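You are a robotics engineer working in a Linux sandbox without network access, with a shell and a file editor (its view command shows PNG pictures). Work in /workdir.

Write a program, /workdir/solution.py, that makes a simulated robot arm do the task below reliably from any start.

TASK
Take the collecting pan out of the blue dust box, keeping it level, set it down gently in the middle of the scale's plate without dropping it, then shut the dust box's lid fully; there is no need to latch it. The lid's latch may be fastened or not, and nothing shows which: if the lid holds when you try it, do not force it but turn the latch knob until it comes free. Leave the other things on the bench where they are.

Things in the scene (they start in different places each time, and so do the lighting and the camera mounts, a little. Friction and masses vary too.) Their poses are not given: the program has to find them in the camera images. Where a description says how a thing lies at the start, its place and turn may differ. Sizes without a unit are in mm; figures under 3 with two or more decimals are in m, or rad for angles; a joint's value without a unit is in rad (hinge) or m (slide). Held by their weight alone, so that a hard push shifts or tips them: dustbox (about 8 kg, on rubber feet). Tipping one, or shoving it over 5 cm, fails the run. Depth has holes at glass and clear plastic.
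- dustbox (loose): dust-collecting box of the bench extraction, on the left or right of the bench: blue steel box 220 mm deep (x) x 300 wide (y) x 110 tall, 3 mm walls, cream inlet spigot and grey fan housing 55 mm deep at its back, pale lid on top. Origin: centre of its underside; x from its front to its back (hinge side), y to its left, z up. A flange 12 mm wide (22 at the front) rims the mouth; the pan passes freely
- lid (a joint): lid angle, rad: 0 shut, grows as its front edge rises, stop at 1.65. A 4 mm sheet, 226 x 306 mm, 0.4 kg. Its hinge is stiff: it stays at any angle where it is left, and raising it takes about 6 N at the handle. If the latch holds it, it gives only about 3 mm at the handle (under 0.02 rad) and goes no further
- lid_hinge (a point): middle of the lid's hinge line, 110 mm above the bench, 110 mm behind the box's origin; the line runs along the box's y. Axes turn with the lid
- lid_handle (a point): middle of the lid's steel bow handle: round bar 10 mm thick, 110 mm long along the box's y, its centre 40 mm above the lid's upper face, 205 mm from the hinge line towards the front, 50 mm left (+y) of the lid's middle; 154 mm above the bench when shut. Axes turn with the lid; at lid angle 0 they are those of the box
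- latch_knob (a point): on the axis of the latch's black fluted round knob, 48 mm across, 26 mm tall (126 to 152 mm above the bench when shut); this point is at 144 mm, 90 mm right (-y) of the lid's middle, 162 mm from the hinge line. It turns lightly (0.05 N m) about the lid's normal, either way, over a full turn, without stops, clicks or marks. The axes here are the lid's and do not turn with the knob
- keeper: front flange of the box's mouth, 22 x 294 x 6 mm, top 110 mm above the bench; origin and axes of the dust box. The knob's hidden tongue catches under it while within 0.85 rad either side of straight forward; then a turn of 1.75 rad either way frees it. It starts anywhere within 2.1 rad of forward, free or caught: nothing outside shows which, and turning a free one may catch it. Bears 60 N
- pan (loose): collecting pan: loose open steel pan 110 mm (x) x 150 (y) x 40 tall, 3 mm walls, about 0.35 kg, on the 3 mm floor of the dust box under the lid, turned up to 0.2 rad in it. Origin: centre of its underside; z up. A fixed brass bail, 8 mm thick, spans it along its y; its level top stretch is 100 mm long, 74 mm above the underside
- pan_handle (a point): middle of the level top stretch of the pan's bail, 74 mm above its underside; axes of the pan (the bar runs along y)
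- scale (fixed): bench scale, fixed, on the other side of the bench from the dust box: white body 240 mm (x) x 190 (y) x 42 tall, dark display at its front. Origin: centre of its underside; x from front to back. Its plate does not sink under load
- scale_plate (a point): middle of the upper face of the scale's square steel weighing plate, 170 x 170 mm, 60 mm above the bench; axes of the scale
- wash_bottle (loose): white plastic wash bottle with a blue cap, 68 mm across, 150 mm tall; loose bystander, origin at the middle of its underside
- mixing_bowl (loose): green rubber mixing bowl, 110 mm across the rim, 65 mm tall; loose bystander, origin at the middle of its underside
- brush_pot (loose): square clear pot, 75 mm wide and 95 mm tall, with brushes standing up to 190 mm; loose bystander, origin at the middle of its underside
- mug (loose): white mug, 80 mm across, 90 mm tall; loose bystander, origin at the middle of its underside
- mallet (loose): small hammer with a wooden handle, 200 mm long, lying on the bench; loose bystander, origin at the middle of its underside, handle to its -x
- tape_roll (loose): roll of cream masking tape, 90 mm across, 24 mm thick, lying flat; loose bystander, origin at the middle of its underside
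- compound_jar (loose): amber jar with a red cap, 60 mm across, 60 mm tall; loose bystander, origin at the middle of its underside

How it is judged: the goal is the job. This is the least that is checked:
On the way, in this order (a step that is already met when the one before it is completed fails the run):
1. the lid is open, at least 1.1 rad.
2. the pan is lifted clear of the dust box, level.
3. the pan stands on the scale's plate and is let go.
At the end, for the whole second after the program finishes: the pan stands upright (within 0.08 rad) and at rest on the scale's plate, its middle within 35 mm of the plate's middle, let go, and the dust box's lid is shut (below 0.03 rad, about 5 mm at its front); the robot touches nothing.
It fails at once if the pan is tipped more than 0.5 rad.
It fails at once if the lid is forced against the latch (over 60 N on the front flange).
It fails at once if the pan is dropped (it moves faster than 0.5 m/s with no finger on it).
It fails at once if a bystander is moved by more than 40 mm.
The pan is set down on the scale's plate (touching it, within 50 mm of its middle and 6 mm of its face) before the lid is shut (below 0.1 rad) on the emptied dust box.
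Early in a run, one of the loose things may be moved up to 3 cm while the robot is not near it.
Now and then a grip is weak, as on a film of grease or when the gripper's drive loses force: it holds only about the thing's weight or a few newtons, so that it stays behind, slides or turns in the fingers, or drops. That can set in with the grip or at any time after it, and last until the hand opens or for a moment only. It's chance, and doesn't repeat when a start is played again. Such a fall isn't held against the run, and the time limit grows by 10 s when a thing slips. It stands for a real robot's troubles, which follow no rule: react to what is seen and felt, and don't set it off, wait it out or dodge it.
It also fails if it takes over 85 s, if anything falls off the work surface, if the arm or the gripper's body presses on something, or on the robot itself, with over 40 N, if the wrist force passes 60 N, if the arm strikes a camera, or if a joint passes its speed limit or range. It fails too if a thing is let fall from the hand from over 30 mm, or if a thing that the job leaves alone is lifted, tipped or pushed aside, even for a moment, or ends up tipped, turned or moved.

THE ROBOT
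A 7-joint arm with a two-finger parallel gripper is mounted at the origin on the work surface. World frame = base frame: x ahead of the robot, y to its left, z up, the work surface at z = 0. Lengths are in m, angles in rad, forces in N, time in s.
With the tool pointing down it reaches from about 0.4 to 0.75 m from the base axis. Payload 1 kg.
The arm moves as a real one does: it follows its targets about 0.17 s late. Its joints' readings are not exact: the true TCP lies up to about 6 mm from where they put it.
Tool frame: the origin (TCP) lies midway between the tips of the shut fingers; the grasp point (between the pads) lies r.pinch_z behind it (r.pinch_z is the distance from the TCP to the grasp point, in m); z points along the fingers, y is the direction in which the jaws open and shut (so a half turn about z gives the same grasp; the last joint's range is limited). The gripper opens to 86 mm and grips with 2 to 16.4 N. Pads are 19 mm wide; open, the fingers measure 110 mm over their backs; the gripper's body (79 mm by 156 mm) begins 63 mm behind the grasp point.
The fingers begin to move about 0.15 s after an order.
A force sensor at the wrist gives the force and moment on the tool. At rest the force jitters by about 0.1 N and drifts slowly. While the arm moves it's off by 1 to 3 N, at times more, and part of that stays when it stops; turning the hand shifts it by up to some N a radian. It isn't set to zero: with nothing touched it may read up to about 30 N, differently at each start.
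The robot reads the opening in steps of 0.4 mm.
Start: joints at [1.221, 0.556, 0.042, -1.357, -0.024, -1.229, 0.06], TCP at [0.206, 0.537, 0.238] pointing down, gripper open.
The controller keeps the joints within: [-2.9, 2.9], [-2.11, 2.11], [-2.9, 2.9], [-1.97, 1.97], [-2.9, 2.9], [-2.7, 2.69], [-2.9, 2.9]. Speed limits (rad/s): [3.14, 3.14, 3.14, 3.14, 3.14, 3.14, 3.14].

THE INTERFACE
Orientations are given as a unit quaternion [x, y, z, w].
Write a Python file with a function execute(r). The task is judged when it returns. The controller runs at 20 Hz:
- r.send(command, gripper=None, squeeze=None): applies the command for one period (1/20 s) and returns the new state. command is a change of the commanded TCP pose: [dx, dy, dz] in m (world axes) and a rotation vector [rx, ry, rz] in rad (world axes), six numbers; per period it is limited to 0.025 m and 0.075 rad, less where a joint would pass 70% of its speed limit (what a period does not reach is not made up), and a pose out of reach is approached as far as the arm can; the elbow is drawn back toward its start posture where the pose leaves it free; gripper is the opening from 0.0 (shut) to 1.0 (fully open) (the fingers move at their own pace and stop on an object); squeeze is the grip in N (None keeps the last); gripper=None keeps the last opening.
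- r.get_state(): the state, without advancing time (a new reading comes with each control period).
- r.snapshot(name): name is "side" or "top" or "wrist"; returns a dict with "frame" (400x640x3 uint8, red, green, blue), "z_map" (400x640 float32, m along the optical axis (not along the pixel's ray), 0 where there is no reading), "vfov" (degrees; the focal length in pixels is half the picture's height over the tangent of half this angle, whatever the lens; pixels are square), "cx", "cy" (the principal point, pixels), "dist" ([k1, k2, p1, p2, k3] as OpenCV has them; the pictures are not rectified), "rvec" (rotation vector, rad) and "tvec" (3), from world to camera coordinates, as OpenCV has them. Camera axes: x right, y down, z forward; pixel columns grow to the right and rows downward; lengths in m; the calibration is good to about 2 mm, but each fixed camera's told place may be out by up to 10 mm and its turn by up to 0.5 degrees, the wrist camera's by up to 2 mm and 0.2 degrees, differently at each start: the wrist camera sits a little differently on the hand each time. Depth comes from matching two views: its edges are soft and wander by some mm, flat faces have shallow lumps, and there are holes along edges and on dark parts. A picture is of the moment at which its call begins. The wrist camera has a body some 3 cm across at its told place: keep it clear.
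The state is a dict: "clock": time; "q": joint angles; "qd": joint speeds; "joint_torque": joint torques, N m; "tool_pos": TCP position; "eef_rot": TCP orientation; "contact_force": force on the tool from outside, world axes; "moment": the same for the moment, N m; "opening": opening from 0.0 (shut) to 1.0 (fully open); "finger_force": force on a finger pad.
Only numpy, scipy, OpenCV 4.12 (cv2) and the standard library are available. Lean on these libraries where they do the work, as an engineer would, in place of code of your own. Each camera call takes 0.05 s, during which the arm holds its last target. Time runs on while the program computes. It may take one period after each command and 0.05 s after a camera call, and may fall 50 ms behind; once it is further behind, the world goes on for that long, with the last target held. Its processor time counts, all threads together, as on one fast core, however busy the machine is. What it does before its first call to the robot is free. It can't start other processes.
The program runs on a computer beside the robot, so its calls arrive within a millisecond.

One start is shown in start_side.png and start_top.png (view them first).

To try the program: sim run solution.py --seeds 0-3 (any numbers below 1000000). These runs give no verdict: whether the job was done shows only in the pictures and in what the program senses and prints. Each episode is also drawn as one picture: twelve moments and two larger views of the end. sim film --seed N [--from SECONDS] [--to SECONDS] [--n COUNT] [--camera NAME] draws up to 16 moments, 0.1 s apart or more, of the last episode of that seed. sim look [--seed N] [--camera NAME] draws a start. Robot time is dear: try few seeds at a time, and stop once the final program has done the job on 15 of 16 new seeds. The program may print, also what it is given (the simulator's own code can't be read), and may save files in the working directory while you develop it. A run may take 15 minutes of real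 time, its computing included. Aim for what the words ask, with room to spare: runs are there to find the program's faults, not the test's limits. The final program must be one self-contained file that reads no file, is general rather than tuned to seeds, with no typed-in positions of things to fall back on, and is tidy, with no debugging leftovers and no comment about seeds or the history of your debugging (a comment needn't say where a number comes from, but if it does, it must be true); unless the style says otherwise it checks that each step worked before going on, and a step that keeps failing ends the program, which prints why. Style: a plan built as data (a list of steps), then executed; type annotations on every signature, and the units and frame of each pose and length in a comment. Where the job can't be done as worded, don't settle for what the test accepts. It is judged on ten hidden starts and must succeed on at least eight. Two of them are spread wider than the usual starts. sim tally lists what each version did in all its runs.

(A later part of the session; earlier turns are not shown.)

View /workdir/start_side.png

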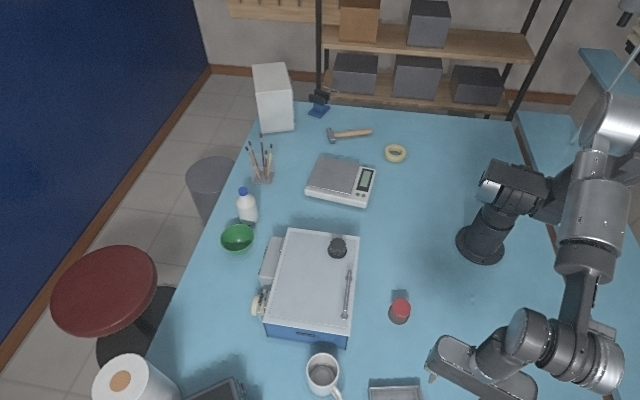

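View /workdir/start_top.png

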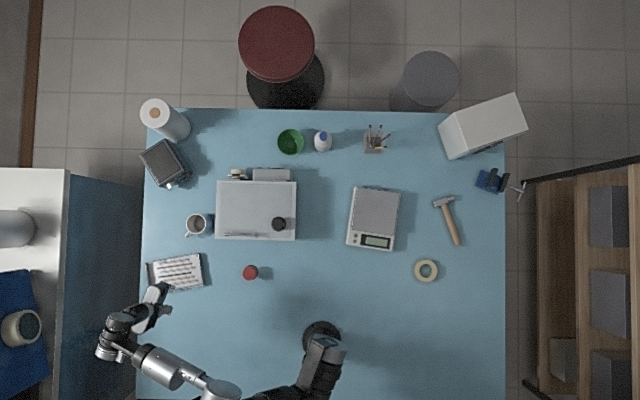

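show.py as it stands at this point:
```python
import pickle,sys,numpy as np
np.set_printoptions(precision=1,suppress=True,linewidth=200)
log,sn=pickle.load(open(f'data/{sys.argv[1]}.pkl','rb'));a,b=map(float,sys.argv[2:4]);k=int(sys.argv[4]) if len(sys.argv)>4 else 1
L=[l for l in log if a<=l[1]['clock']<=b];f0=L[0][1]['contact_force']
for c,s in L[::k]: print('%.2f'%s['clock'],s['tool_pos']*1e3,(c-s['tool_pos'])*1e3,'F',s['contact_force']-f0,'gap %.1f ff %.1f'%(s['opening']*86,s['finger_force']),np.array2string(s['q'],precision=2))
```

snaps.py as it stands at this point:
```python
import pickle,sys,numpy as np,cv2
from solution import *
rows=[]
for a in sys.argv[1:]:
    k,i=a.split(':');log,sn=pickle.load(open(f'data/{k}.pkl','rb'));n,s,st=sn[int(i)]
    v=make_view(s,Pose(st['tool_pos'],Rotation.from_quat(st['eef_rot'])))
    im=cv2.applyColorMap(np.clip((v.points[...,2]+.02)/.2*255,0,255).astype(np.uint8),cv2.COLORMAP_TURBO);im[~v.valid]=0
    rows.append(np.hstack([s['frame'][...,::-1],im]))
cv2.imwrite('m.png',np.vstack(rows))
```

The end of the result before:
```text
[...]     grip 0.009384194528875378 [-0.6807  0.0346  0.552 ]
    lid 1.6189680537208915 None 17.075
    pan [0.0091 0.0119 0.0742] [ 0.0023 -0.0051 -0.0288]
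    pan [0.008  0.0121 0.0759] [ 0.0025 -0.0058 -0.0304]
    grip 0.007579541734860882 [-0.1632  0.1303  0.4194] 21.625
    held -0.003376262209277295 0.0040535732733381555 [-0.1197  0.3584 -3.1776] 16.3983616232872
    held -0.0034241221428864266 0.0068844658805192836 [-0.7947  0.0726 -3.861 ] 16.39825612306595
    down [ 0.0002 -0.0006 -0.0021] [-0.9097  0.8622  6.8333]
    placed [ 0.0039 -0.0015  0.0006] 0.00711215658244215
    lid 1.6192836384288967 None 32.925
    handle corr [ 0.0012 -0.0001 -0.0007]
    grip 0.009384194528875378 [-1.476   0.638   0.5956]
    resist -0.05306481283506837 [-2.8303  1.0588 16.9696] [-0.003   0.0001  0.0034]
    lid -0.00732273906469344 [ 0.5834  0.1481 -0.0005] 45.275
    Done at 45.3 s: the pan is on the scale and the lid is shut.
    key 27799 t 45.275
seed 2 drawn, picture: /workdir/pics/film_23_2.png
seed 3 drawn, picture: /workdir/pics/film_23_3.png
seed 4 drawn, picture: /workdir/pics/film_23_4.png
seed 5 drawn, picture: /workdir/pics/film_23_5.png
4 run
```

View /workdir/pics/film_23_2.png

```bash
cd /workdir; python3 show.py 04668 6.8 33 4; python3 show.py 04668 50.5 60 4; python3 show.py 56819 13 16 4;  python3 snaps.py 56819:5 04668:5
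```

View /workdir/m.png

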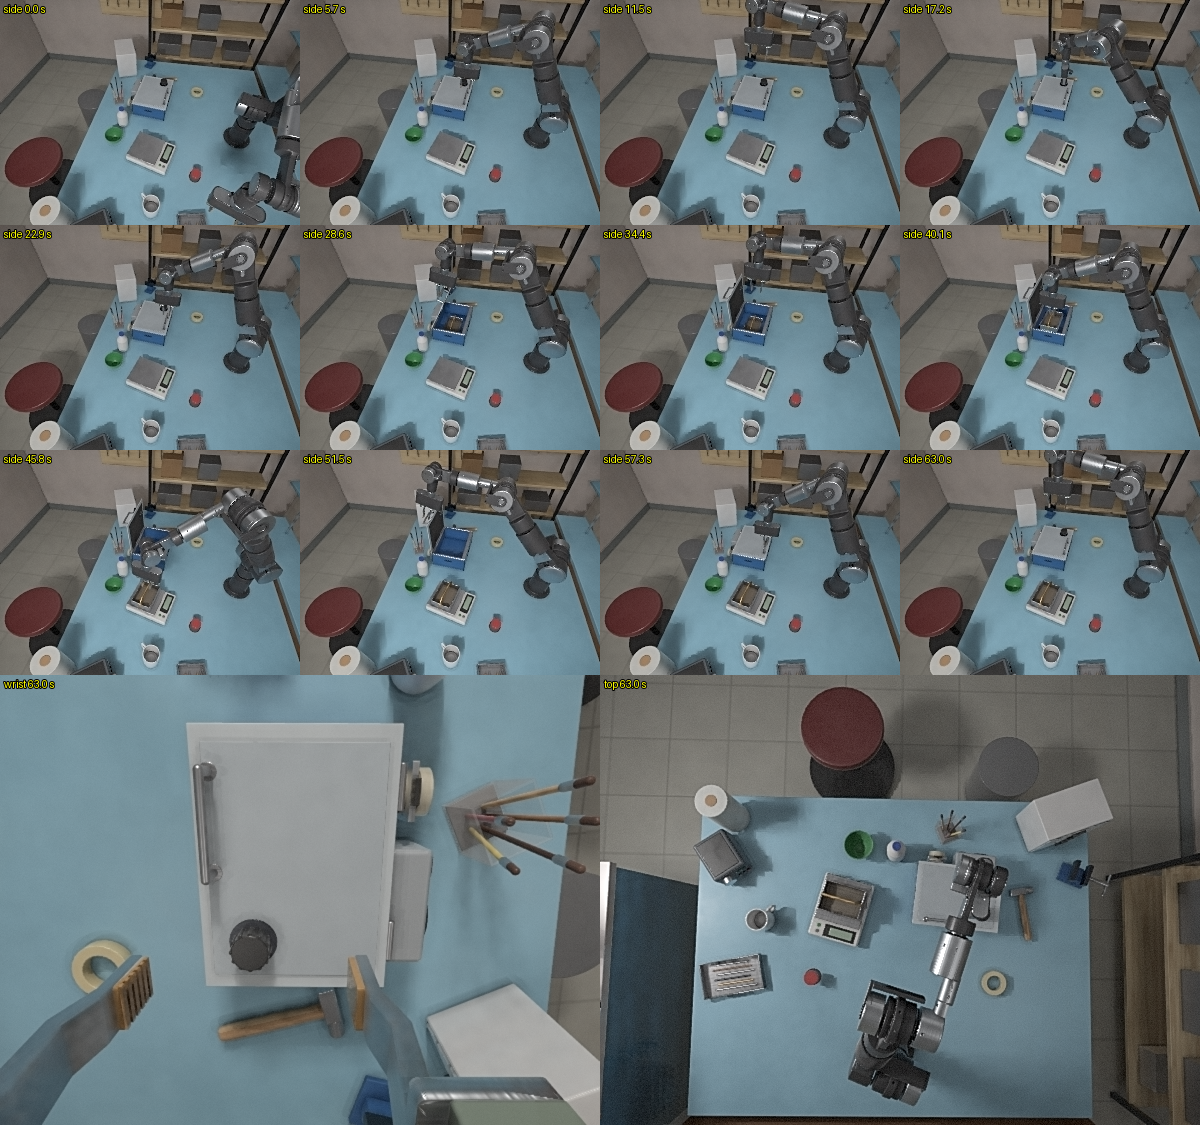

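```text
6.83 [ 475.  -168.9  156.7] [ -1.3   0.6 -14.8] F [0. 0. 0.] gap 26.0 ff 0.0 [-0.25  0.53 -0.06 -1.68  0.04 -0.94 -1.79]
7.03 [ 474.2 -168.7  141.7] [-0.5  0.5 -2.8] F [-0.8  0.1 -0.8] gap 26.0 ff 0.0 [-0.25  0.55 -0.06 -1.7   0.04 -0.9  -1.8 ]
7.22 [ 474.9 -169.   139.8] [-1.2  0.7 -1. ] F [-1.1 -0.1 -0.3] gap 26.0 ff 0.0 [-0.25  0.55 -0.06 -1.7   0.04 -0.89 -1.8 ]
7.42 [ 474.7 -169.   139.5] [-1.   0.8 -0.7] F [-1.2 -0.1 -0.4] gap 14.8 ff 0.0 [-0.25  0.55 -0.06 -1.7   0.04 -0.89 -1.8 ]
7.62 [ 474.9 -168.9  139.5] [-1.1  0.7 -0. ] F [-1.5 -0.8 -0.1] gap 9.4 ff 16.4 [-0.25  0.55 -0.06 -1.7   0.04 -0.89 -1.8 ]
7.83 [ 474.9 -168.9  139.5] [-0.5  0.6  2.4] F [-1.6 -1.5  0.2] gap 9.4 ff 16.4 [-0.25  0.55 -0.06 -1.7   0.04 -0.89 -1.8 ]
8.03 [ 474.9 -168.9  139.5] [0.1 0.4 4.9] F [ 1.  -2.9 -1.6] gap 9.4 ff 16.4 [-0.26  0.55 -0.06 -1.7   0.04 -0.89 -1.8 ]
8.22 [ 475.2 -168.9  141.2] [ 1.  -0.3  5.4] F [ 2.1 -4.1 -7.6] gap 9.4 ff 16.4 [-0.26  0.55 -0.05 -1.7   0.04 -0.9  -1.8 ]
8.43 [ 475.4 -168.9  142.3] [ 2.3 -1.1  6.5] F [  2.6  -4.3 -12.2] gap 9.4 ff 16.4 [-0.26  0.55 -0.05 -1.7   0.04 -0.9  -1.8 ]
8.62 [ 475.6 -168.9  142.9] [ 4.2 -2.   8.1] F [  2.2  -4.4 -16.1] gap 9.4 ff 16.4 [-0.26  0.55 -0.05 -1.69  0.04 -0.91 -1.8 ]
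8.82 [ 476.6 -169.   144.5] [-3.3  1.3 -3.5] F [  2.1  -4.1 -16.9] gap 9.4 ff 16.4 [-0.26  0.55 -0.05 -1.69  0.04 -0.92 -1.8 ]
9.03 [ 476.2 -169.   144. ] [-2.5  1.3 -2.3] F [  1.3  -4.1 -17.3] gap 9.4 ff 16.4 [-0.26  0.55 -0.05 -1.69  0.04 -0.91 -1.8 ]
9.22 [ 475.8 -168.9  143.5] [-2.1  1.2 -1.8] F [  1.8  -5.  -17.9] gap 9.4 ff 16.4 [-0.26  0.55 -0.05 -1.69  0.04 -0.91 -1.79]
9.43 [ 476.6 -166.9  144.8] [-2.9 -0.8 -3.1] F [-0.3  0.8 -0.8] gap 24.2 ff 0.0 [-0.26  0.55 -0.05 -1.69  0.04 -0.92 -1.8 ]
9.62 [ 476.  -166.7  144.2] [-2.3 -1.  -2.5] F [-1.5  0.2 -1. ] gap 26.0 ff 0.0 [-0.26  0.55 -0.05 -1.69  0.04 -0.92 -1.79]
9.82 [ 475.9 -167.3  143.5] [-2.1 -0.4  2.9] F [-0.8 -0.2 -0.9] gap 26.0 ff 0.0 [-0.26  0.55 -0.05 -1.69  0.04 -0.91 -1.79]
10.03 [ 469.6 -166.2  148.4] [ 4.4 -1.7 27. ] F [-2.   1.1 -1.4] gap 26.0 ff 0.0 [-0.26  0.54 -0.05 -1.69  0.04 -0.95 -1.79]
10.22 [ 473.6 -167.8  178.4] [ 0.6 -0.2 17.9] F [-1.1 -0.7 -0.3] gap 26.0 ff 0.0 [-0.26  0.5  -0.05 -1.65  0.03 -1.01 -1.79]
10.43 [ 474.6 -168.2  193.5] [-0.4  0.1  4.5] F [-1.  -0.3 -0.5] gap 26.0 ff 0.0 [-0.27  0.49 -0.04 -1.63  0.03 -1.04 -1.79]
10.62 [ 475.  -168.5  202.1] [ 5.6 -3.9 23.4] F [-0.9  0.2 -2. ] gap 54.9 ff 0.0 [-0.27  0.48 -0.04 -1.61  0.03 -1.07 -1.79]
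10.82 [ 486.3 -175.6  239.3] [ 16.  -11.6  45.4] F [-1.5 -0.6 -1. ] gap 84.1 ff 0.0 [-0.28  0.46 -0.03 -1.52  0.02 -1.18 -1.78]
11.03 [ 509.8 -191.2  301. ] [ 18.2 -13.4  44.6] F [-1.8  0.1  0.2] gap 85.9 ff 0.0 [-0.32  0.46  0.   -1.33  0.   -1.35 -1.78]
11.22 [ 533.2 -207.3  357.9] [ 9.8 -7.4 23.1] F [-0.4 -0.7  0.7] gap 85.9 ff 0.0 [-0.35  0.49  0.05 -1.11 -0.02 -1.53 -1.78]
11.43 [ 543.1 -215.   383.8] [ 1.5 -0.8  1. ] F [-0.5  0.1  0.1] gap 85.9 ff 0.0 [-0.37  0.52  0.07 -1.   -0.04 -1.62 -1.78]
11.62 [ 544.7 -215.7  386.1] [-0.2 -0.1 -1.3] F [-0.6  0.  -1. ] gap 85.9 ff 0.0 [-0.38  0.53  0.08 -0.98 -0.04 -1.64 -1.78]
11.88 [ 545.4 -216.   385.3] [-0.9  0.2 -0.5] F [-0.6 -0.2 -0.4] gap 85.9 ff 0.0 [-0.38  0.53  0.09 -0.97 -0.04 -1.64 -1.78]
12.07 [ 545.6 -216.5  385.2] [-3.  -4.7 -8.7] F [-1.   0.3 -0.6] gap 85.9 ff 0.0 [-0.38  0.53  0.09 -0.97 -0.05 -1.64 -1.77]
12.28 [ 544.8 -226.2  368.7] [-12.1 -22.5 -34.5] F [ 0.  -0.5  0.4] gap 85.9 ff 0.0 [-0.4   0.53  0.09 -1.02 -0.05 -1.59 -1.8 ]
12.47 [ 534.4 -257.1  322.9] [-15.  -29.1 -45.9] F [-0.8 -1.3 -0.1] gap 85.9 ff 0.0 [-0.44  0.55  0.07 -1.12 -0.04 -1.47 -1.86]
12.68 [ 521.6 -293.1  266.6] [-12.9 -23.1 -42.3] F [-1.2 -0.5  0.1] gap 85.9 ff 0.0 [-0.5   0.59  0.05 -1.22 -0.03 -1.34 -1.92]
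12.88 [ 511.3 -317.4  220.5] [ -5.4  -6.6 -17.2] F [-1.3  0.9 -0.6] gap 85.9 ff 0.0 [-0.54  0.63  0.04 -1.28 -0.03 -1.24 -1.96]
13.07 [ 508.9 -323.2  205.4] [-3.  -0.9 -2.9] F [-0.6 -0.3 -0.6] gap 85.9 ff 0.0 [-0.55  0.64  0.03 -1.3  -0.02 -1.2  -1.98]
13.32 [ 507.9 -324.1  203.7] [-2.1  0.  -1.2] F [-0.8 -0.1 -0.5] gap 85.9 ff 0.0 [-0.55  0.64  0.03 -1.31 -0.02 -1.19 -1.98]
13.53 [ 507.2 -324.6  203.2] [-1.8  1.6 -3.6] F [-0.9 -0.2 -0.3] gap 85.9 ff 0.0 [-0.55  0.64  0.03 -1.31 -0.02 -1.19 -1.98]
13.72 [ 505.3 -323.1  194.8] [ -2.6   7.  -13.1] F [-1.2 -0.3 -0.8] gap 85.9 ff 0.0 [-0.55  0.65  0.03 -1.33 -0.02 -1.17 -1.98]
13.93 [ 502.7 -316.6  177.4] [ -1.4   4.1 -15. ] F [-0.7  0.4  0. ] gap 85.9 ff 0.0 [-0.54  0.65  0.03 -1.37 -0.02 -1.12 -1.97]
14.12 [ 502.4 -313.7  158.2] [ -1.1   1.2 -15.7] F [-0.4 -0.  -0.4] gap 85.9 ff 0.0 [-0.53  0.67  0.02 -1.4  -0.02 -1.07 -1.97]
14.32 [ 502.2 -312.8  139.2] [-0.9  0.3 -7. ] F [-0.3  0.4 -1.2] gap 85.9 ff 0.0 [-0.53  0.69  0.02 -1.42 -0.02 -1.03 -1.97]
14.53 [ 502.6 -312.9  133.4] [-1.3  0.4 -1.1] F [-1.  -0.1 -0.7] gap 85.9 ff 0.0 [-0.53  0.7   0.02 -1.43 -0.02 -1.02 -1.97]
14.72 [ 502.6 -312.9  133. ] [-1.3  0.5 -0.7] F [-0.8 -0.1 -0.3] gap 85.9 ff 0.0 [-0.53  0.7   0.02 -1.43 -0.02 -1.01 -1.97]
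14.93 [ 502.4 -312.8  132.7] [-1.1  0.3 -0.5] F [-1.  -0.1 -0.6] gap 57.4 ff 0.0 [-0.53  0.7   0.02 -1.43 -0.02 -1.01 -1.97]
15.12 [ 502.9 -312.9  132.7] [-1.6  0.4 -0.5] F [-0.1  0.2 -0.3] gap 44.0 ff 16.4 [-0.53  0.7   0.02 -1.43 -0.02 -1.01 -1.97]
15.32 [ 502.9 -312.9  132.7] [-1.6  0.4 -0.5] F [-0.   0.4 -0.7] gap 44.0 ff 16.4 [-0.53  0.7   0.02 -1.43 -0.02 -1.01 -1.96]
15.53 [ 502.9 -312.9  132.7] [-1.6  0.4 -0.5] F [-0.2  0.2 -0.4] gap 44.0 ff 16.4 [-0.53  0.7   0.02 -1.43 -0.02 -1.01 -1.95]
15.72 [ 502.8 -312.9  132.6] [-1.5  0.4 -0.4] F [1.  0.2 5. ] gap 44.0 ff 16.4 [-0.52  0.7   0.01 -1.43 -0.01 -1.01 -1.9 ]
15.93 [ 502.6 -312.9  132.6] [-1.2  0.4 -0.4] F [1.3 0.6 5.5] gap 44.0 ff 16.4 [-0.51  0.7  -0.01 -1.42  0.01 -1.01 -1.82]
16.12 [ 502.4 -312.8  132.7] [-0.9  0.4 -0.4] F [0.2 0.1 5.1] gap 44.0 ff 16.4 [-0.5   0.71 -0.03 -1.41  0.03 -1.02 -1.7 ]
16.32 [ 502.2 -312.7  132.6] [-0.7  0.3 -0.4] F [0.4 0.4 6.3] gap 44.0 ff 16.4 [-0.48  0.72 -0.07 -1.4   0.05 -1.02 -1.55]
16.52 [ 502.  -312.5  132.6] [-0.5  0.1 -0.4] F [-0.2 -0.4  6. ] gap 44.0 ff 16.4 [-0.46  0.73 -0.11 -1.39  0.08 -1.03 -1.37]
16.73 [ 501.8 -312.3  132.6] [-0.3 -0.1 -0.4] F [-1.6 -0.   6.4] gap 44.0 ff 16.4 [-0.43  0.74 -0.14 -1.38  0.12 -1.03 -1.18]
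16.93 [ 501.6 -312.1  132.6] [-0.1 -0.4 -0.4] F [-1.4  0.7  8.2] gap 44.0 ff 16.4 [-0.41  0.75 -0.18 -1.37  0.15 -1.04 -0.98]
17.12 [ 501.5 -311.7  132.7] [ 0.  -0.7 -0.4] F [-1.9  2.   7. ] gap 44.0 ff 16.4 [-0.4   0.76 -0.22 -1.36  0.18 -1.04 -0.77]
17.32 [ 501.5 -311.4  132.7] [ 0.  -0.9 -0.4] F [-1.5  2.3  8.3] gap 44.0 ff 16.4 [-0.38  0.77 -0.25 -1.35  0.2  -1.05 -0.57]
17.52 [ 501.5 -311.1  132.7] [-0.1 -1.  -0.4] F [-1.9  2.1  8.3] gap 44.0 ff 16.4 [-0.37  0.78 -0.28 -1.35  0.23 -1.05 -0.38]
17.73 [ 501.6 -310.8  132.7] [-0.2 -1.1 -0.4] F [-1.8  1.3  7.9] gap 44.0 ff 16.4 [-0.36  0.79 -0.29 -1.34  0.24 -1.05 -0.21]
17.93 [ 501.8 -310.7  132.7] [-0.4 -1.2 -0.4] F [-2.   1.7  8.3] gap 44.0 ff 16.4 [-0.35  0.79 -0.3  -1.34  0.25 -1.05 -0.07]
18.12 [ 501.9 -310.5  132.7] [-0.6 -1.3 -0.4] F [-1.3  2.2  8.4] gap 44.0 ff 16.4 [-0.35  0.79 -0.31 -1.34  0.25 -1.05  0.04]
18.32 [ 502.  -310.4  132.7] [-0.7 -1.2 -0.4] F [-1.4  2.3  9.2] gap 44.0 ff 16.4 [-0.35  0.79 -0.3  -1.34  0.25 -1.05  0.11]
18.52 [ 502.1 -310.4  132.6] [-0.8 -1.2 -0.3] F [-3.9  3.4 13.6] gap 44.0 ff 16.4 [-0.36  0.79 -0.29 -1.34  0.23 -1.06  0.15]
18.73 [ 502.1 -310.4  132.6] [-0.8 -1.2 -0.3] F [-3.8  3.2 13.9] gap 44.0 ff 16.4 [-0.37  0.78 -0.27 -1.34  0.22 -1.05  0.17]
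18.93 [ 501.3 -310.5  128.2] [-0. -1.  4.] F [-1.1 -0.2 -0.8] gap 72.5 ff 0.0 [-0.38  0.78 -0.24 -1.36  0.2  -1.04  0.18]
19.12 [ 501.9 -311.7  131.5] [-0.6  0.2  0.8] F [-1.4 -0.3 -0.6] gap 85.9 ff 0.0 [-0.39  0.76 -0.22 -1.36  0.18 -1.04  0.19]
19.32 [ 502.2 -312.   132.3] [-0.9  0.4  1. ] F [-1.6 -0.  -0.6] gap 85.9 ff 0.0 [-0.4   0.76 -0.21 -1.37  0.17 -1.03  0.2 ]
19.52 [ 500.6 -311.   138.2] [ 0.7 -0.5 20.3] F [-1.5 -0.6 -1.3] gap 85.9 ff 0.0 [-0.41  0.74 -0.19 -1.37  0.15 -1.05  0.21]
19.73 [ 501.5 -311.7  165.4] [-0.2  0.2 19.6] F [-1.5 -1.1  0. ] gap 85.9 ff 0.0 [-0.42  0.71 -0.17 -1.34  0.13 -1.1   0.23]
19.93 [ 502.6 -312.3  185. ] [-1.4  0.7  2.5] F [-1.8 -0.  -0.5] gap 85.9 ff 0.0 [-0.43  0.69 -0.16 -1.32  0.11 -1.14  0.24]
20.12 [ 501.7 -311.3  188.8] [-0.6  1.1 11.5] F [-1.4 -0.4 -1.3] gap 66.1 ff 0.0 [-0.43  0.68 -0.14 -1.32  0.1  -1.15  0.25]
20.32 [ 501.7 -308.8  205.6] [-2.3  8.4 11.5] F [-0.8 -1.4 -0.1] gap 45.5 ff 0.0 [-0.44  0.65 -0.12 -1.31  0.08 -1.18  0.21]
20.52 [ 503.1 -299.3  220.5] [-6.5 14.5 -2.2] F [-2.1 -0.4 -1.2] gap 45.1 ff 0.0 [-0.45  0.61 -0.07 -1.33  0.05 -1.19  0.06]
20.73 [ 499.2 -283.3  222. ] [-5.5 14.5 -3.7] F [-0.7  0.2 -0.7] gap 45.1 ff 0.0 [-0.47  0.58 -0.02 -1.38  0.01 -1.18 -0.14]
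20.93 [ 496.4 -267.5  222.4] [-5.5 14.7 -4. ] F [-1.6 -0.5  0.3] gap 45.1 ff 0.0 [-0.48  0.54  0.04 -1.43 -0.02 -1.16 -0.35]
21.12 [ 493.7 -251.7  222.6] [-5.5 14.8 -4.3] F [-1.2 -0.7 -0.4] gap 45.1 ff 0.0 [-0.48  0.51  0.09 -1.48 -0.05 -1.15 -0.56]
21.32 [ 490.9 -235.8  222.7] [-5.5 14.9 -4.4] F [-1.2  0.4  0.1] gap 45.1 ff 0.0 [-0.49  0.48  0.13 -1.52 -0.07 -1.13 -0.78]
21.52 [ 488.1 -220.   222.9] [-5.6 15.  -4.6] F [-0.6 -0.1 -1. ] gap 45.1 ff 0.0 [-0.5   0.46  0.17 -1.56 -0.09 -1.12 -0.99]
21.73 [ 485.4 -204.   223. ] [-5.7 15.  -4.7] F [-1.5 -0.8  0.4] gap 45.1 ff 0.0 [-0.5   0.43  0.21 -1.6  -0.1  -1.11 -1.21]
21.93 [ 482.9 -188.5  222.4] [ -5.6  13.4 -10.8] F [-0.3 -0.1  0.3] gap 45.1 ff 0.0 [-0.5   0.41  0.25 -1.64 -0.11 -1.1  -1.43]
22.12 [ 480.1 -179.6  212.6] [ -3.6   9.  -17.8] F [-0.9 -0.4 -0.1] gap 45.1 ff 0.0 [-0.5   0.41  0.26 -1.68 -0.12 -1.06 -1.58]
22.32 [ 481.3 -172.5  202.1] [ -4.8   2.1 -10.3] F [-0.5  0.1 -0. ] gap 45.1 ff 0.0 [-0.48  0.41  0.26 -1.7  -0.12 -1.03 -1.64]
22.52 [ 478.6 -172.3  194.8] [-2.1  1.8 -3. ] F [-0.8 -0.2 -0.6] gap 45.1 ff 0.0 [-0.46  0.43  0.23 -1.71 -0.11 -1.02 -1.65]
22.77 [ 476.4 -170.6  191.6] [0.1 0.1 0.2] F [-1.1 -0.5 -0.1] gap 45.1 ff 0.0 [-0.45  0.43  0.21 -1.71 -0.1  -1.02 -1.66]
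22.98 [ 476.5 -170.4  189.4] [-1.7  1.3 -9.8] F [-1.2 -0.4 -0.3] gap 27.1 ff 0.0 [-0.43  0.44  0.19 -1.71 -0.1  -1.01 -1.67]
23.18 [ 477.9 -169.7  176.1] [ -4.    1.4 -16.5] F [-0.9  0.1 -0.5] gap 26.0 ff 0.0 [-0.42  0.46  0.17 -1.72 -0.09 -0.97 -1.68]
23.38 [ 475.9 -168.9  155.6] [ -2.    0.6 -14.8] F [-0.9  0.7 -0.1] gap 26.0 ff 0.0 [-0.4   0.49  0.15 -1.74 -0.09 -0.92 -1.68]
23.57 [ 474.8 -168.5  140.7] [-0.9  0.3 -2.7] F [-0.7 -0.1 -0.4] gap 26.0 ff 0.0 [-0.39  0.51  0.14 -1.75 -0.08 -0.89 -1.69]
23.77 [ 474.7 -168.5  138.5] [-0.8  0.3 -0.5] F [-0.7  0.  -0.2] gap 26.0 ff 0.0 [-0.38  0.51  0.12 -1.75 -0.07 -0.88 -1.69]
23.98 [ 473.2 -168.   137.4] [ 0.7 -0.2  0.6] F [-1.  -0.3 -0.3] gap 14.8 ff 0.0 [-0.37  0.52  0.11 -1.75 -0.07 -0.88 -1.7 ]
24.18 [ 475.  -168.2  137.4] [-0.9 -0.   1.2] F [ 1.1 -0.4 -2.7] gap 9.4 ff 16.4 [-0.36  0.52  0.1  -1.75 -0.06 -0.88 -1.71]
24.38 [ 475.  -168.2  138. ] [-0.1 -0.2  3. ] F [ 2.  -1.2 -7.6] gap 9.4 ff 16.4 [-0.36  0.52  0.09 -1.74 -0.05 -0.88 -1.71]
24.57 [ 475.6 -168.3  140.3] [ 0.6 -0.3  3. ] F [ 1.5 -0.9 -7.4] gap 9.4 ff 16.4 [-0.35  0.52  0.08 -1.74 -0.05 -0.89 -1.72]
24.77 [ 476.  -168.4  142.3] [ 1.2 -0.5  3.3] F [ 0.4 -0.1 -7.5] gap 9.4 ff 16.4 [-0.34  0.52  0.07 -1.73 -0.04 -0.9  -1.72]
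24.98 [ 476.5 -168.4  144.2] [ 1.6 -0.5  3.9] F [-0.9  0.4 -7.3] gap 9.4 ff 16.4 [-0.34  0.52  0.06 -1.72 -0.04 -0.91 -1.73]
25.18 [ 477.2 -168.5  146.7] [ 1.6 -0.5  3.8] F [-1.9  1.1 -7.6] gap 9.4 ff 16.4 [-0.33  0.52  0.06 -1.72 -0.03 -0.91 -1.73]
25.38 [ 478.3 -168.6  150.5] [ 1.3 -0.4  2.8] F [-3.6  1.6 -7.1] gap 9.4 ff 16.4 [-0.33  0.52  0.05 -1.71 -0.03 -0.92 -1.74]
25.57 [ 479.3 -168.8  153.8] [ 1.3 -0.3  2.9] F [-4.5  1.9 -6.2] gap 9.4 ff 16.4 [-0.32  0.51  0.04 -1.71 -0.02 -0.92 -1.74]
25.77 [ 480.4 -168.9  157.5] [ 1.1 -0.   3.3] F [-5.5  2.3 -6. ] gap 9.4 ff 16.4 [-0.32  0.51  0.04 -1.7  -0.02 -0.93 -1.74]
25.98 [ 481.9 -169.1  161.9] [1.1 0.2 3.7] F [-5.   1.8 -6.2] gap 9.4 ff 16.4 [-0.32  0.5   0.03 -1.69 -0.01 -0.93 -1.75]
26.18 [ 483.7 -169.3  167. ] [1.1 0.4 4.3] F [-5.5  1.7 -6.3] gap 9.4 ff 16.4 [-0.31  0.5   0.03 -1.69 -0.01 -0.94 -1.75]
26.38 [ 486.1 -169.5  173.2] [1.8 0.5 6. ] F [-5.5  1.8 -6.2] gap 9.4 ff 16.4 [-0.31  0.49  0.03 -1.67 -0.01 -0.95 -1.75]
26.57 [ 490.1 -169.9  182.3] [3.5 0.4 9. ] F [-5.2  1.  -6.7] gap 9.4 ff 16.4 [-0.31  0.49  0.02 -1.66 -0.   -0.97 -1.75]
26.77 [ 496.7 -170.6  195.6] [ 6.8  0.1 12.7] F [-5.   1.8 -5.1] gap 9.4 ff 16.4 [-0.31  0.48  0.02 -1.63 -0.   -1.   -1.75]
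26.98 [ 506.9 -171.7  212.7] [ 8.9 -0.  12.8] F [-5.6  2.9 -6. ] gap 9.4 ff 16.4 [-0.31  0.47  0.02 -1.59  0.   -1.03 -1.75]
27.18 [ 519.1 -173.   229.5] [10.7  0.3 11.7] F [-4.7  3.6 -5.8] gap 9.4 ff 16.4 [-0.31  0.47  0.03 -1.54  0.   -1.07 -1.75]
27.38 [ 534.8 -174.6  247.1] [10.7  0.6  8.3] F [-4.1  1.3 -8.2] gap 9.4 ff 16.4 [-0.31  0.47  0.04 -1.48  0.   -1.1  -1.74]
27.57 [ 550.  -176.1  261.1] [12.7  0.1  6.2] F [-4.  -2.4 -7.7] gap 9.4 ff 16.4 [-0.31  0.48  0.05 -1.42 -0.01 -1.14 -1.73]
27.77 [ 565.9 -177.8  273. ] [15.  -0.3  5.1] F [-6.6 -0.8 -2.2] gap 9.4 ff 16.4 [-0.31  0.49  0.06 -1.36 -0.01 -1.17 -1.72]
27.98 [ 584.1 -179.6  284.3] [15.7 -0.5  3. ] F [-7.1  0.1 -1.1] gap 9.4 ff 16.4 [-0.31  0.51  0.07 -1.3  -0.02 -1.2  -1.71]
28.18 [ 603.6 -181.7  293.8] [15.9 -0.6  0.9] F [-7.4 -0.1  0.4] gap 9.4 ff 16.4 [-0.31  0.54  0.09 -1.23 -0.03 -1.23 -1.7 ]
28.38 [ 624.  -183.8  301.4] [15.8 -0.8 -1.1] F [-6.2 -0.2  1.5] gap 9.4 ff 16.4 [-0.32  0.57  0.1  -1.16 -0.04 -1.25 -1.69]
28.57 [ 644.9 -186.   306.9] [15.7 -0.8 -3.1] F [-6.1 -0.1  0.5] gap 9.4 ff 16.4 [-0.32  0.6   0.12 -1.09 -0.05 -1.27 -1.68]
28.77 [ 666.2 -188.1  310.1] [15.4 -0.9 -5.2] F [-6.   0.6  1.9] gap 9.4 ff 16.4 [-0.32  0.64  0.13 -1.01 -0.06 -1.29 -1.67]
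28.98 [ 687.7 -190.4  311.2] [15.  -0.9 -7.1] F [-4.6  0.5  1.2] gap 9.4 ff 16.4 [-0.32  0.68  0.15 -0.94 -0.08 -1.31 -1.67]
29.18 [ 708.2 -192.5  310.2] [10.2 -0.4 -8.2] F [-4.4  0.3  2.2] gap 9.4 ff 16.4 [-0.32  0.72  0.17 -0.87 -0.09 -1.33 -1.66]
29.38 [ 723.4 -194.1  307.4] [ 4.3  0.2 -7. ] F [-3.   0.9  5.6] gap 9.4 ff 16.4 [-0.32  0.75  0.19 -0.82 -0.11 -1.33 -1.65]
29.57 [ 731.9 -195.   305.3] [ 1.3  0.6 -5.3] F [-3.   1.   4.9] gap 9.4 ff 16.4 [-0.32  0.77  0.2  -0.79 -0.11 -1.34 -1.65]
29.77 [ 735.8 -195.3  304.2] [-2.5  1.8 -2.9] F [-3.4  1.3  4.5] gap 9.4 ff 16.4 [-0.32  0.78  0.2  -0.77 -0.12 -1.35 -1.65]
29.98 [ 735.9 -195.3  304.2] [-2.1  1.8 -3. ] F [-3.2  0.6  4.3] gap 9.4 ff 16.4 [-0.32  0.78  0.2  -0.77 -0.12 -1.35 -1.65]
30.18 [ 736.2 -195.3  304.1] [-2.4  1.8 -2.9] F [-3.1  0.3  5.4] gap 9.4 ff 16.4 [-0.32  0.78  0.2  -0.77 -0.12 -1.34 -1.65]
30.38 [ 735.8 -193.9  300.2] [-2.   0.3  0.9] F [-1.1 -0.6 -1.6] gap 20.6 ff 0.0 [-0.32  0.78  0.2  -0.78 -0.12 -1.34 -1.65]
30.57 [ 735.6 -193.9  300.2] [-1.8  0.4  0.9] F [-1.  -0.7 -1. ] gap 26.0 ff 0.0 [-0.32  0.78  0.2  -0.78 -0.12 -1.34 -1.65]
30.77 [ 735.6 -193.7  300.3] [-2.1  0.2  1.9] F [-1.1 -0.2 -0.7] gap 26.0 ff 0.0 [-0.32  0.78  0.2  -0.78 -0.12 -1.34 -1.65]
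30.98 [ 731.3 -190.8  300.5] [-4.2 -2.1 26. ] F [-1.5 -0.2 -2. ] gap 26.0 ff 0.0 [-0.32  0.78  0.21 -0.77 -0.12 -1.36 -1.65]
31.18 [ 726.7 -193.1  332.7] [-6.1  0.8 19.5] F [-1.2 -1.  -0.2] gap 26.0 ff 0.0 [-0.32  0.76  0.22 -0.73 -0.12 -1.42 -1.65]
31.38 [ 722.3 -192.5  351.9] [-2.4  0.3  2.8] F [-0.8 -0.2  0.1] gap 26.0 ff 0.0 [-0.32  0.75  0.22 -0.7  -0.13 -1.46 -1.65]
31.57 [ 720.2 -192.3  355.5] [-6.7 -0.8 11.2] F [-0.9 -0.7 -1.4] gap 45.8 ff 0.0 [-0.32  0.75  0.23 -0.69 -0.13 -1.48 -1.65]
31.77 [ 705.1 -194.5  371. ] [-35.9  -4.5  11.2] F [-0.5 -0.7 -1.2] gap 80.8 ff 0.0 [-0.33  0.73  0.23 -0.67 -0.13 -1.53 -1.65]
31.98 [ 657.5 -200.5  385.6] [-56.1  -7.7  -2. ] F [-0.1 -0.1 -1.9] gap 85.9 ff 0.0 [-0.36  0.65  0.21 -0.76 -0.11 -1.58 -1.68]
32.17 [ 594.8 -210.6  389.2] [-41.7  -4.2  -5.3] F [-1.4  0.9 -1. ] gap 85.9 ff 0.0 [-0.39  0.57  0.17 -0.89 -0.08 -1.61 -1.72]
32.38 [ 557.6 -215.5  390. ] [-13.1  -0.4  -6. ] F [-1.2  0.5  0.2] gap 85.9 ff 0.0 [-0.4   0.53  0.15 -0.96 -0.07 -1.64 -1.75]
32.58 [ 548.2 -215.9  385.5] [-3.6 -0.  -1.5] F [-1.1 -0.2 -0.4] gap 85.9 ff 0.0 [-0.41  0.52  0.14 -0.98 -0.07 -1.64 -1.76]
32.83 [ 546.3 -216.2  384.3] [-1.8  0.3 -0.3] F [-1.  -0.1 -0.5] gap 85.9 ff 0.0 [-0.41  0.52  0.14 -0.99 -0.07 -1.64 -1.76]
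50.52 [ 721.6 -199.2  354.2] [-0.6  2.2 -0.5] F [0. 0. 0.] gap 45.1 ff 0.0 [-0.31  0.76  0.19 -0.66 -0.11 -1.48 -1.66]
50.77 [ 722.2 -197.7  352.6] [-1.3  0.7  1.1] F [ 0.  -0.1  0.3] gap 45.1 ff 0.0 [-0.31  0.76  0.19 -0.66 -0.11 -1.48 -1.66]
50.98 [ 722.8 -197.1  351.7] [ 0.8  0.9 -5. ] F [-0.  -0.3  0.6] gap 28.5 ff 0.0 [-0.31  0.76  0.19 -0.66 -0.11 -1.48 -1.66]
51.17 [ 726.6 -196.   344.7] [  3.3   1.  -16.9] F [-0.1 -0.1  0.2] gap 26.0 ff 0.0 [-0.31  0.76  0.19 -0.69 -0.11 -1.45 -1.66]
51.38 [ 732.8 -193.3  325. ] [  2.   -2.2 -16.5] F [ 0.4 -0.3  0.5] gap 26.0 ff 0.0 [-0.31  0.78  0.19 -0.72 -0.11 -1.4  -1.65]
51.58 [ 736.4 -195.9  306.1] [ 0.4  0.2 -5.6] F [-0.1 -0.2  0.2] gap 26.0 ff 0.0 [-0.31  0.79  0.19 -0.74 -0.11 -1.37 -1.65]
51.77 [ 738.  -196.   301.7] [-1.2  0.2 -1.3] F [-0.3 -0.1  0.6] gap 26.0 ff 0.0 [-0.31  0.79  0.19 -0.75 -0.11 -1.35 -1.65]
51.98 [ 738.  -195.9  301.1] [-1.2  0.2 -0.7] F [-0.2 -0.1  0.6] gap 26.0 ff 0.0 [-0.31  0.79  0.19 -0.75 -0.11 -1.35 -1.65]
52.17 [ 737.1 -195.9  300.6] [-0.3  0.1 -0.2] F [-1.8  0.3  1.5] gap 9.4 ff 16.4 [-0.31  0.79  0.19 -0.75 -0.11 -1.35 -1.65]
52.38 [ 737.3 -195.9  300.5] [-4.   0.5  0.8] F [-2.   0.4  3.9] gap 9.4 ff 16.4 [-0.31  0.79  0.19 -0.76 -0.11 -1.35 -1.65]
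52.58 [ 737.8 -195.9  300.5] [-11.3   1.3   3.1] F [ 4.9 -1.4  4.2] gap 9.4 ff 16.4 [-0.31  0.79  0.19 -0.77 -0.11 -1.33 -1.65]
52.77 [ 728.  -194.8  302.9] [-12.8   1.1   3.2] F [ 3.4 -2.9  1.7] gap 9.4 ff 16.4 [-0.31  0.77  0.19 -0.8  -0.11 -1.33 -1.65]
52.98 [ 713.9 -193.4  305.9] [-16.9   1.2   2.4] F [ 5.3 -2.6  1.8] gap 9.4 ff 16.4 [-0.32  0.74  0.17 -0.85 -0.1  -1.33 -1.66]
53.17 [ 694.5 -191.4  308.3] [-18.6   1.2   0.2] F [ 3.5 -2.5  3. ] gap 9.4 ff 16.4 [-0.32  0.69  0.16 -0.92 -0.08 -1.32 -1.66]
53.38 [ 673.7 -189.3  309. ] [-18.9   1.1  -2.2] F [ 3.3 -2.9  2.8] gap 9.4 ff 16.4 [-0.32  0.65  0.14 -0.99 -0.07 -1.3  -1.67]
53.58 [ 652.8 -187.1  307.7] [-18.7   0.9  -4.6] F [ 2.5 -1.3  3.1] gap 9.4 ff 16.4 [-0.32  0.61  0.12 -1.06 -0.05 -1.28 -1.68]
53.77 [ 631.9 -185.   303.9] [-18.    0.9  -6.6] F [2.9 0.2 4.3] gap 9.4 ff 16.4 [-0.32  0.58  0.11 -1.13 -0.04 -1.26 -1.69]
53.98 [ 611.1 -182.8  297.1] [-16.8   0.9  -7.6] F [ 1.4 -0.7  3.2] gap 9.4 ff 16.4 [-0.32  0.55  0.09 -1.2  -0.02 -1.24 -1.7 ]
54.17 [ 591.1 -180.8  288.3] [-15.5   0.8  -8.6] F [1.4 0.8 2.5] gap 9.4 ff 16.4 [-0.32  0.52  0.08 -1.27 -0.01 -1.21 -1.72]
54.38 [ 572.5 -178.9  278. ] [-14.3   0.7 -10. ] F [1.4 0.4 1.4] gap 9.4 ff 16.4 [-0.31  0.5   0.06 -1.34 -0.01 -1.18 -1.73]
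54.58 [ 555.  -177.1  266. ] [-13.2   0.7 -11.4] F [1.1 0.3 1.7] gap 9.4 ff 16.4 [-0.31  0.48  0.05 -1.4  -0.   -1.15 -1.73]
54.77 [ 539.  -175.5  252.1] [-12.    0.7 -12.3] F [-0.3  1.8  2. ] gap 9.4 ff 16.4 [-0.3   0.47  0.03 -1.46  0.   -1.12 -1.74]
54.98 [ 524.1 -174.   236.4] [-10.6   0.9 -12.8] F [-1.5  1.8  3.5] gap 9.4 ff 16.4 [-0.3   0.47  0.02 -1.51  0.01 -1.09 -1.75]
55.17 [ 511.7 -172.8  220.7] [-10.2   1.2 -14.4] F [-1.3  1.8  2.9] gap 9.4 ff 16.4 [-0.29  0.47  0.01 -1.56  0.01 -1.05 -1.76]
55.38 [ 502.2 -171.8  206.3] [ -9.8   1.3 -16.6] F [0.7 1.2 2.1] gap 9.4 ff 16.4 [-0.29  0.47 -0.   -1.6   0.01 -1.01 -1.76]
55.58 [ 492.5 -170.8  188.6] [-4.9  1.  -9.7] F [0.5 1.7 1. ] gap 9.4 ff 16.4 [-0.28  0.49 -0.01 -1.64  0.01 -0.98 -1.77]
55.77 [ 487.6 -170.3  177.9] [-2.7  0.9 -5.8] F [-1.1  2.1  2.2] gap 9.4 ff 16.4 [-0.28  0.5  -0.01 -1.66  0.01 -0.96 -1.77]
55.98 [ 485.  -170.   171.3] [-2.1  1.1 -4.3] F [-2.4  1.5  2.2] gap 9.4 ff 16.4 [-0.28  0.5  -0.02 -1.67  0.02 -0.95 -1.77]
56.17 [ 483.1 -169.8  166.4] [-2.   1.2 -3.7] F [-2.   1.4  2.3] gap 9.4 ff 16.4 [-0.28  0.51 -0.02 -1.68  0.02 -0.94 -1.77]
56.38 [ 481.7 -169.6  162.3] [-1.9  1.3 -3.1] F [-1.8  0.4  2. ] gap 9.4 ff 16.4 [-0.28  0.51 -0.02 -1.68  0.02 -0.93 -1.77]
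56.58 [ 480.6 -169.5  158.9] [-1.8  1.3 -2.7] F [-2.5  0.4  2.3] gap 9.4 ff 16.4 [-0.27  0.52 -0.03 -1.69  0.02 -0.92 -1.77]
56.77 [ 479.7 -169.4  156.1] [-1.8  1.3 -2.4] F [-2.2 -1.   1.9] gap 9.4 ff 16.4 [-0.27  0.52 -0.03 -1.69  0.02 -0.92 -1.78]
56.98 [ 479.  -169.3  153.6] [-1.9  1.2 -2.3] F [-1.7 -1.2  1.8] gap 9.4 ff 16.4 [-0.27  0.53 -0.03 -1.69  0.02 -0.91 -1.78]
57.17 [ 478.2 -169.2  151.2] [-1.9  1.1 -2.3] F [-1.9 -1.7  1.7] gap 9.4 ff 16.4 [-0.27  0.53 -0.03 -1.7   0.02 -0.91 -1.78]
57.38 [ 477.6 -169.1  148.8] [-2.   0.9 -2.3] F [-1.5 -2.1  1.9] gap 9.4 ff 16.4 [-0.27  0.53 -0.03 -1.7   0.02 -0.91 -1.78]
57.58 [ 476.9 -169.   146.3] [-2.   0.7 -2.3] F [-1.3 -1.9  1.9] gap 9.4 ff 16.4 [-0.27  0.54 -0.03 -1.7   0.02 -0.9  -1.78]
57.77 [ 476.3 -169.   143.9] [-2.   0.5 -2.3] F [-1.3 -2.   1.8] gap 9.4 ff 16.4 [-0.27  0.54 -0.03 -1.7   0.02 -0.9  -1.78]
57.98 [ 475.7 -168.9  141.4] [-2.   0.4 -2.3] F [-1.6 -2.2  1.7] gap 9.4 ff 16.4 [-0.27  0.54 -0.04 -1.71  0.02 -0.89 -1.78]
58.17 [ 475.2 -168.9  138.9] [-2.   0.2 -2.3] F [-0.7 -2.   1. ] gap 9.4 ff 16.4 [-0.27  0.54 -0.04 -1.71  0.03 -0.88 -1.78]
58.38 [ 475.  -168.9  138. ] [-2.3  0.2 -3.8] F [-1.9 -0.4  9.5] gap 9.4 ff 16.4 [-0.27  0.55 -0.04 -1.71  0.03 -0.88 -1.79]
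58.58 [ 475.  -168.9  137.8] [-3.3  0.3 -6. ] F [-3.2  1.3 17.9] gap 9.4 ff 16.4 [-0.27  0.55 -0.04 -1.72  0.03 -0.88 -1.79]
58.77 [ 475.  -168.9  137.8] [-0.8  1.9 -0.1] F [-3.7 -0.2 18.3] gap 9.4 ff 16.4 [-0.26  0.55 -0.04 -1.72  0.03 -0.88 -1.79]
58.98 [ 475.  -168.9  137.8] [-0.9  1.9 -0.2] F [-3.  -1.2 16.5] gap 9.4 ff 16.4 [-0.26  0.55 -0.04 -1.72  0.03 -0.88 -1.79]
59.17 [ 474.4 -166.9  135.5] [-0.2 -0.1  2.1] F [-1.   0.2  0.2] gap 13.4 ff 0.0 [-0.26  0.55 -0.04 -1.72  0.03 -0.87 -1.79]
59.38 [ 473.1 -165.4  134.1] [ 1.1 -1.6  3.5] F [-1.6 -0.4 -0.9] gap 25.6 ff 0.0 [-0.26  0.55 -0.04 -1.72  0.03 -0.87 -1.79]
59.58 [ 473.7 -165.6  134.6] [ 0.5 -1.4  3. ] F [-0.1 -0.1 -0.2] gap 26.0 ff 0.0 [-0.26  0.55 -0.04 -1.72  0.03 -0.87 -1.79]
59.77 [ 472.5 -165.5  138.3] [ 1.6 -1.4 18. ] F [ 0.1 -0.4 -0.8] gap 26.0 ff 0.0 [-0.26  0.54 -0.04 -1.72  0.03 -0.88 -1.79]
59.98 [ 474.9 -167.1  163.7] [-0.9  0.2 21.9] F [ 0.5 -0.5 -0.3] gap 26.0 ff 0.0 [-0.26  0.51 -0.04 -1.69  0.03 -0.94 -1.79]
13.03 [448.3 165.5 345.8] [-10.4 -29.5 -39.6] F [0. 0. 0.] gap 85.9 ff 0.0 [ 0.45  0.31 -0.06 -1.44  0.01 -1.4  -1.2 ]
13.22 [440.3 130.5 293. ] [-10.8 -30.7 -44.1] F [-2.1 -0.4 -1.7] gap 85.9 ff 0.0 [ 0.41  0.31 -0.09 -1.6   0.03 -1.24 -1.28]
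13.43 [432.5  97.7 242.5] [ -7.3 -16.8 -30.9] F [-1.7 -1.4 -1. ] gap 85.9 ff 0.0 [ 0.37  0.32 -0.12 -1.73  0.04 -1.09 -1.35]
13.62 [428.5  83.6 214. ] [-3.7 -4.3 -8. ] F [-0.9 -1.1 -2.4] gap 85.9 ff 0.0 [ 0.35  0.35 -0.13 -1.79  0.05 -1.01 -1.39]
13.82 [427.3  80.4 208.1] [-2.5 -1.1 -2.1] F [-0.9 -0.7 -1.2] gap 85.9 ff 0.0 [ 0.35  0.35 -0.14 -1.81  0.06 -0.99 -1.4 ]
14.07 [426.4  79.5 206.8] [-1.6 -0.1 -0.8] F [-1.4 -0.  -1.3] gap 85.9 ff 0.0 [ 0.35  0.35 -0.14 -1.81  0.06 -0.98 -1.4 ]
14.28 [426.3  79.3 204.6] [ -3.8   3.6 -10.3] F [-1.   0.1 -1.1] gap 85.9 ff 0.0 [ 0.35  0.35 -0.14 -1.81  0.06 -0.98 -1.4 ]
14.47 [423.3  82.3 189.7] [ -3.8   5.7 -14.4] F [-1.  -0.1 -1.4] gap 85.9 ff 0.0 [ 0.35  0.37 -0.14 -1.84  0.06 -0.94 -1.39]
14.68 [421.   87.1 170.9] [ -1.8   1.4 -15.5] F [-1.1 -0.7 -1.7] gap 85.9 ff 0.0 [ 0.37  0.4  -0.14 -1.87  0.07 -0.88 -1.39]
14.88 [420.6  88.  151.1] [ -1.4   0.4 -13.4] F [-1.2 -0.5 -1.2] gap 85.9 ff 0.0 [ 0.37  0.43 -0.14 -1.89  0.08 -0.83 -1.39]
15.07 [420.1  88.  138.4] [-0.9  0.5 -2.2] F [-1.3 -0.9 -1.6] gap 85.9 ff 0.0 [ 0.37  0.45 -0.14 -1.91  0.09 -0.8  -1.4 ]
15.28 [420.6  88.1 136.9] [-1.4  0.3 -0.7] F [-1.1 -0.4 -1.2] gap 85.9 ff 0.0 [ 0.37  0.45 -0.15 -1.91  0.09 -0.79 -1.4 ]
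15.47 [420.5  88.1 136.7] [-1.3  0.3 -0.5] F [-1.  -0.4 -1.3] gap 74.7 ff 0.0 [ 0.37  0.45 -0.15 -1.91  0.09 -0.79 -1.4 ]
15.68 [420.5  88.1 136.6] [-1.3  0.4 -0.4] F [-0.7 -0.4 -1.3] gap 43.7 ff 16.4 [ 0.37  0.45 -0.15 -1.91  0.09 -0.79 -1.4 ]
15.88 [420.6  88.1 136.6] [-1.3  0.4 -0.4] F [-0.7 -0.5 -1.1] gap 43.7 ff 16.4 [ 0.37  0.45 -0.15 -1.91  0.09 -0.79 -1.4 ]
```

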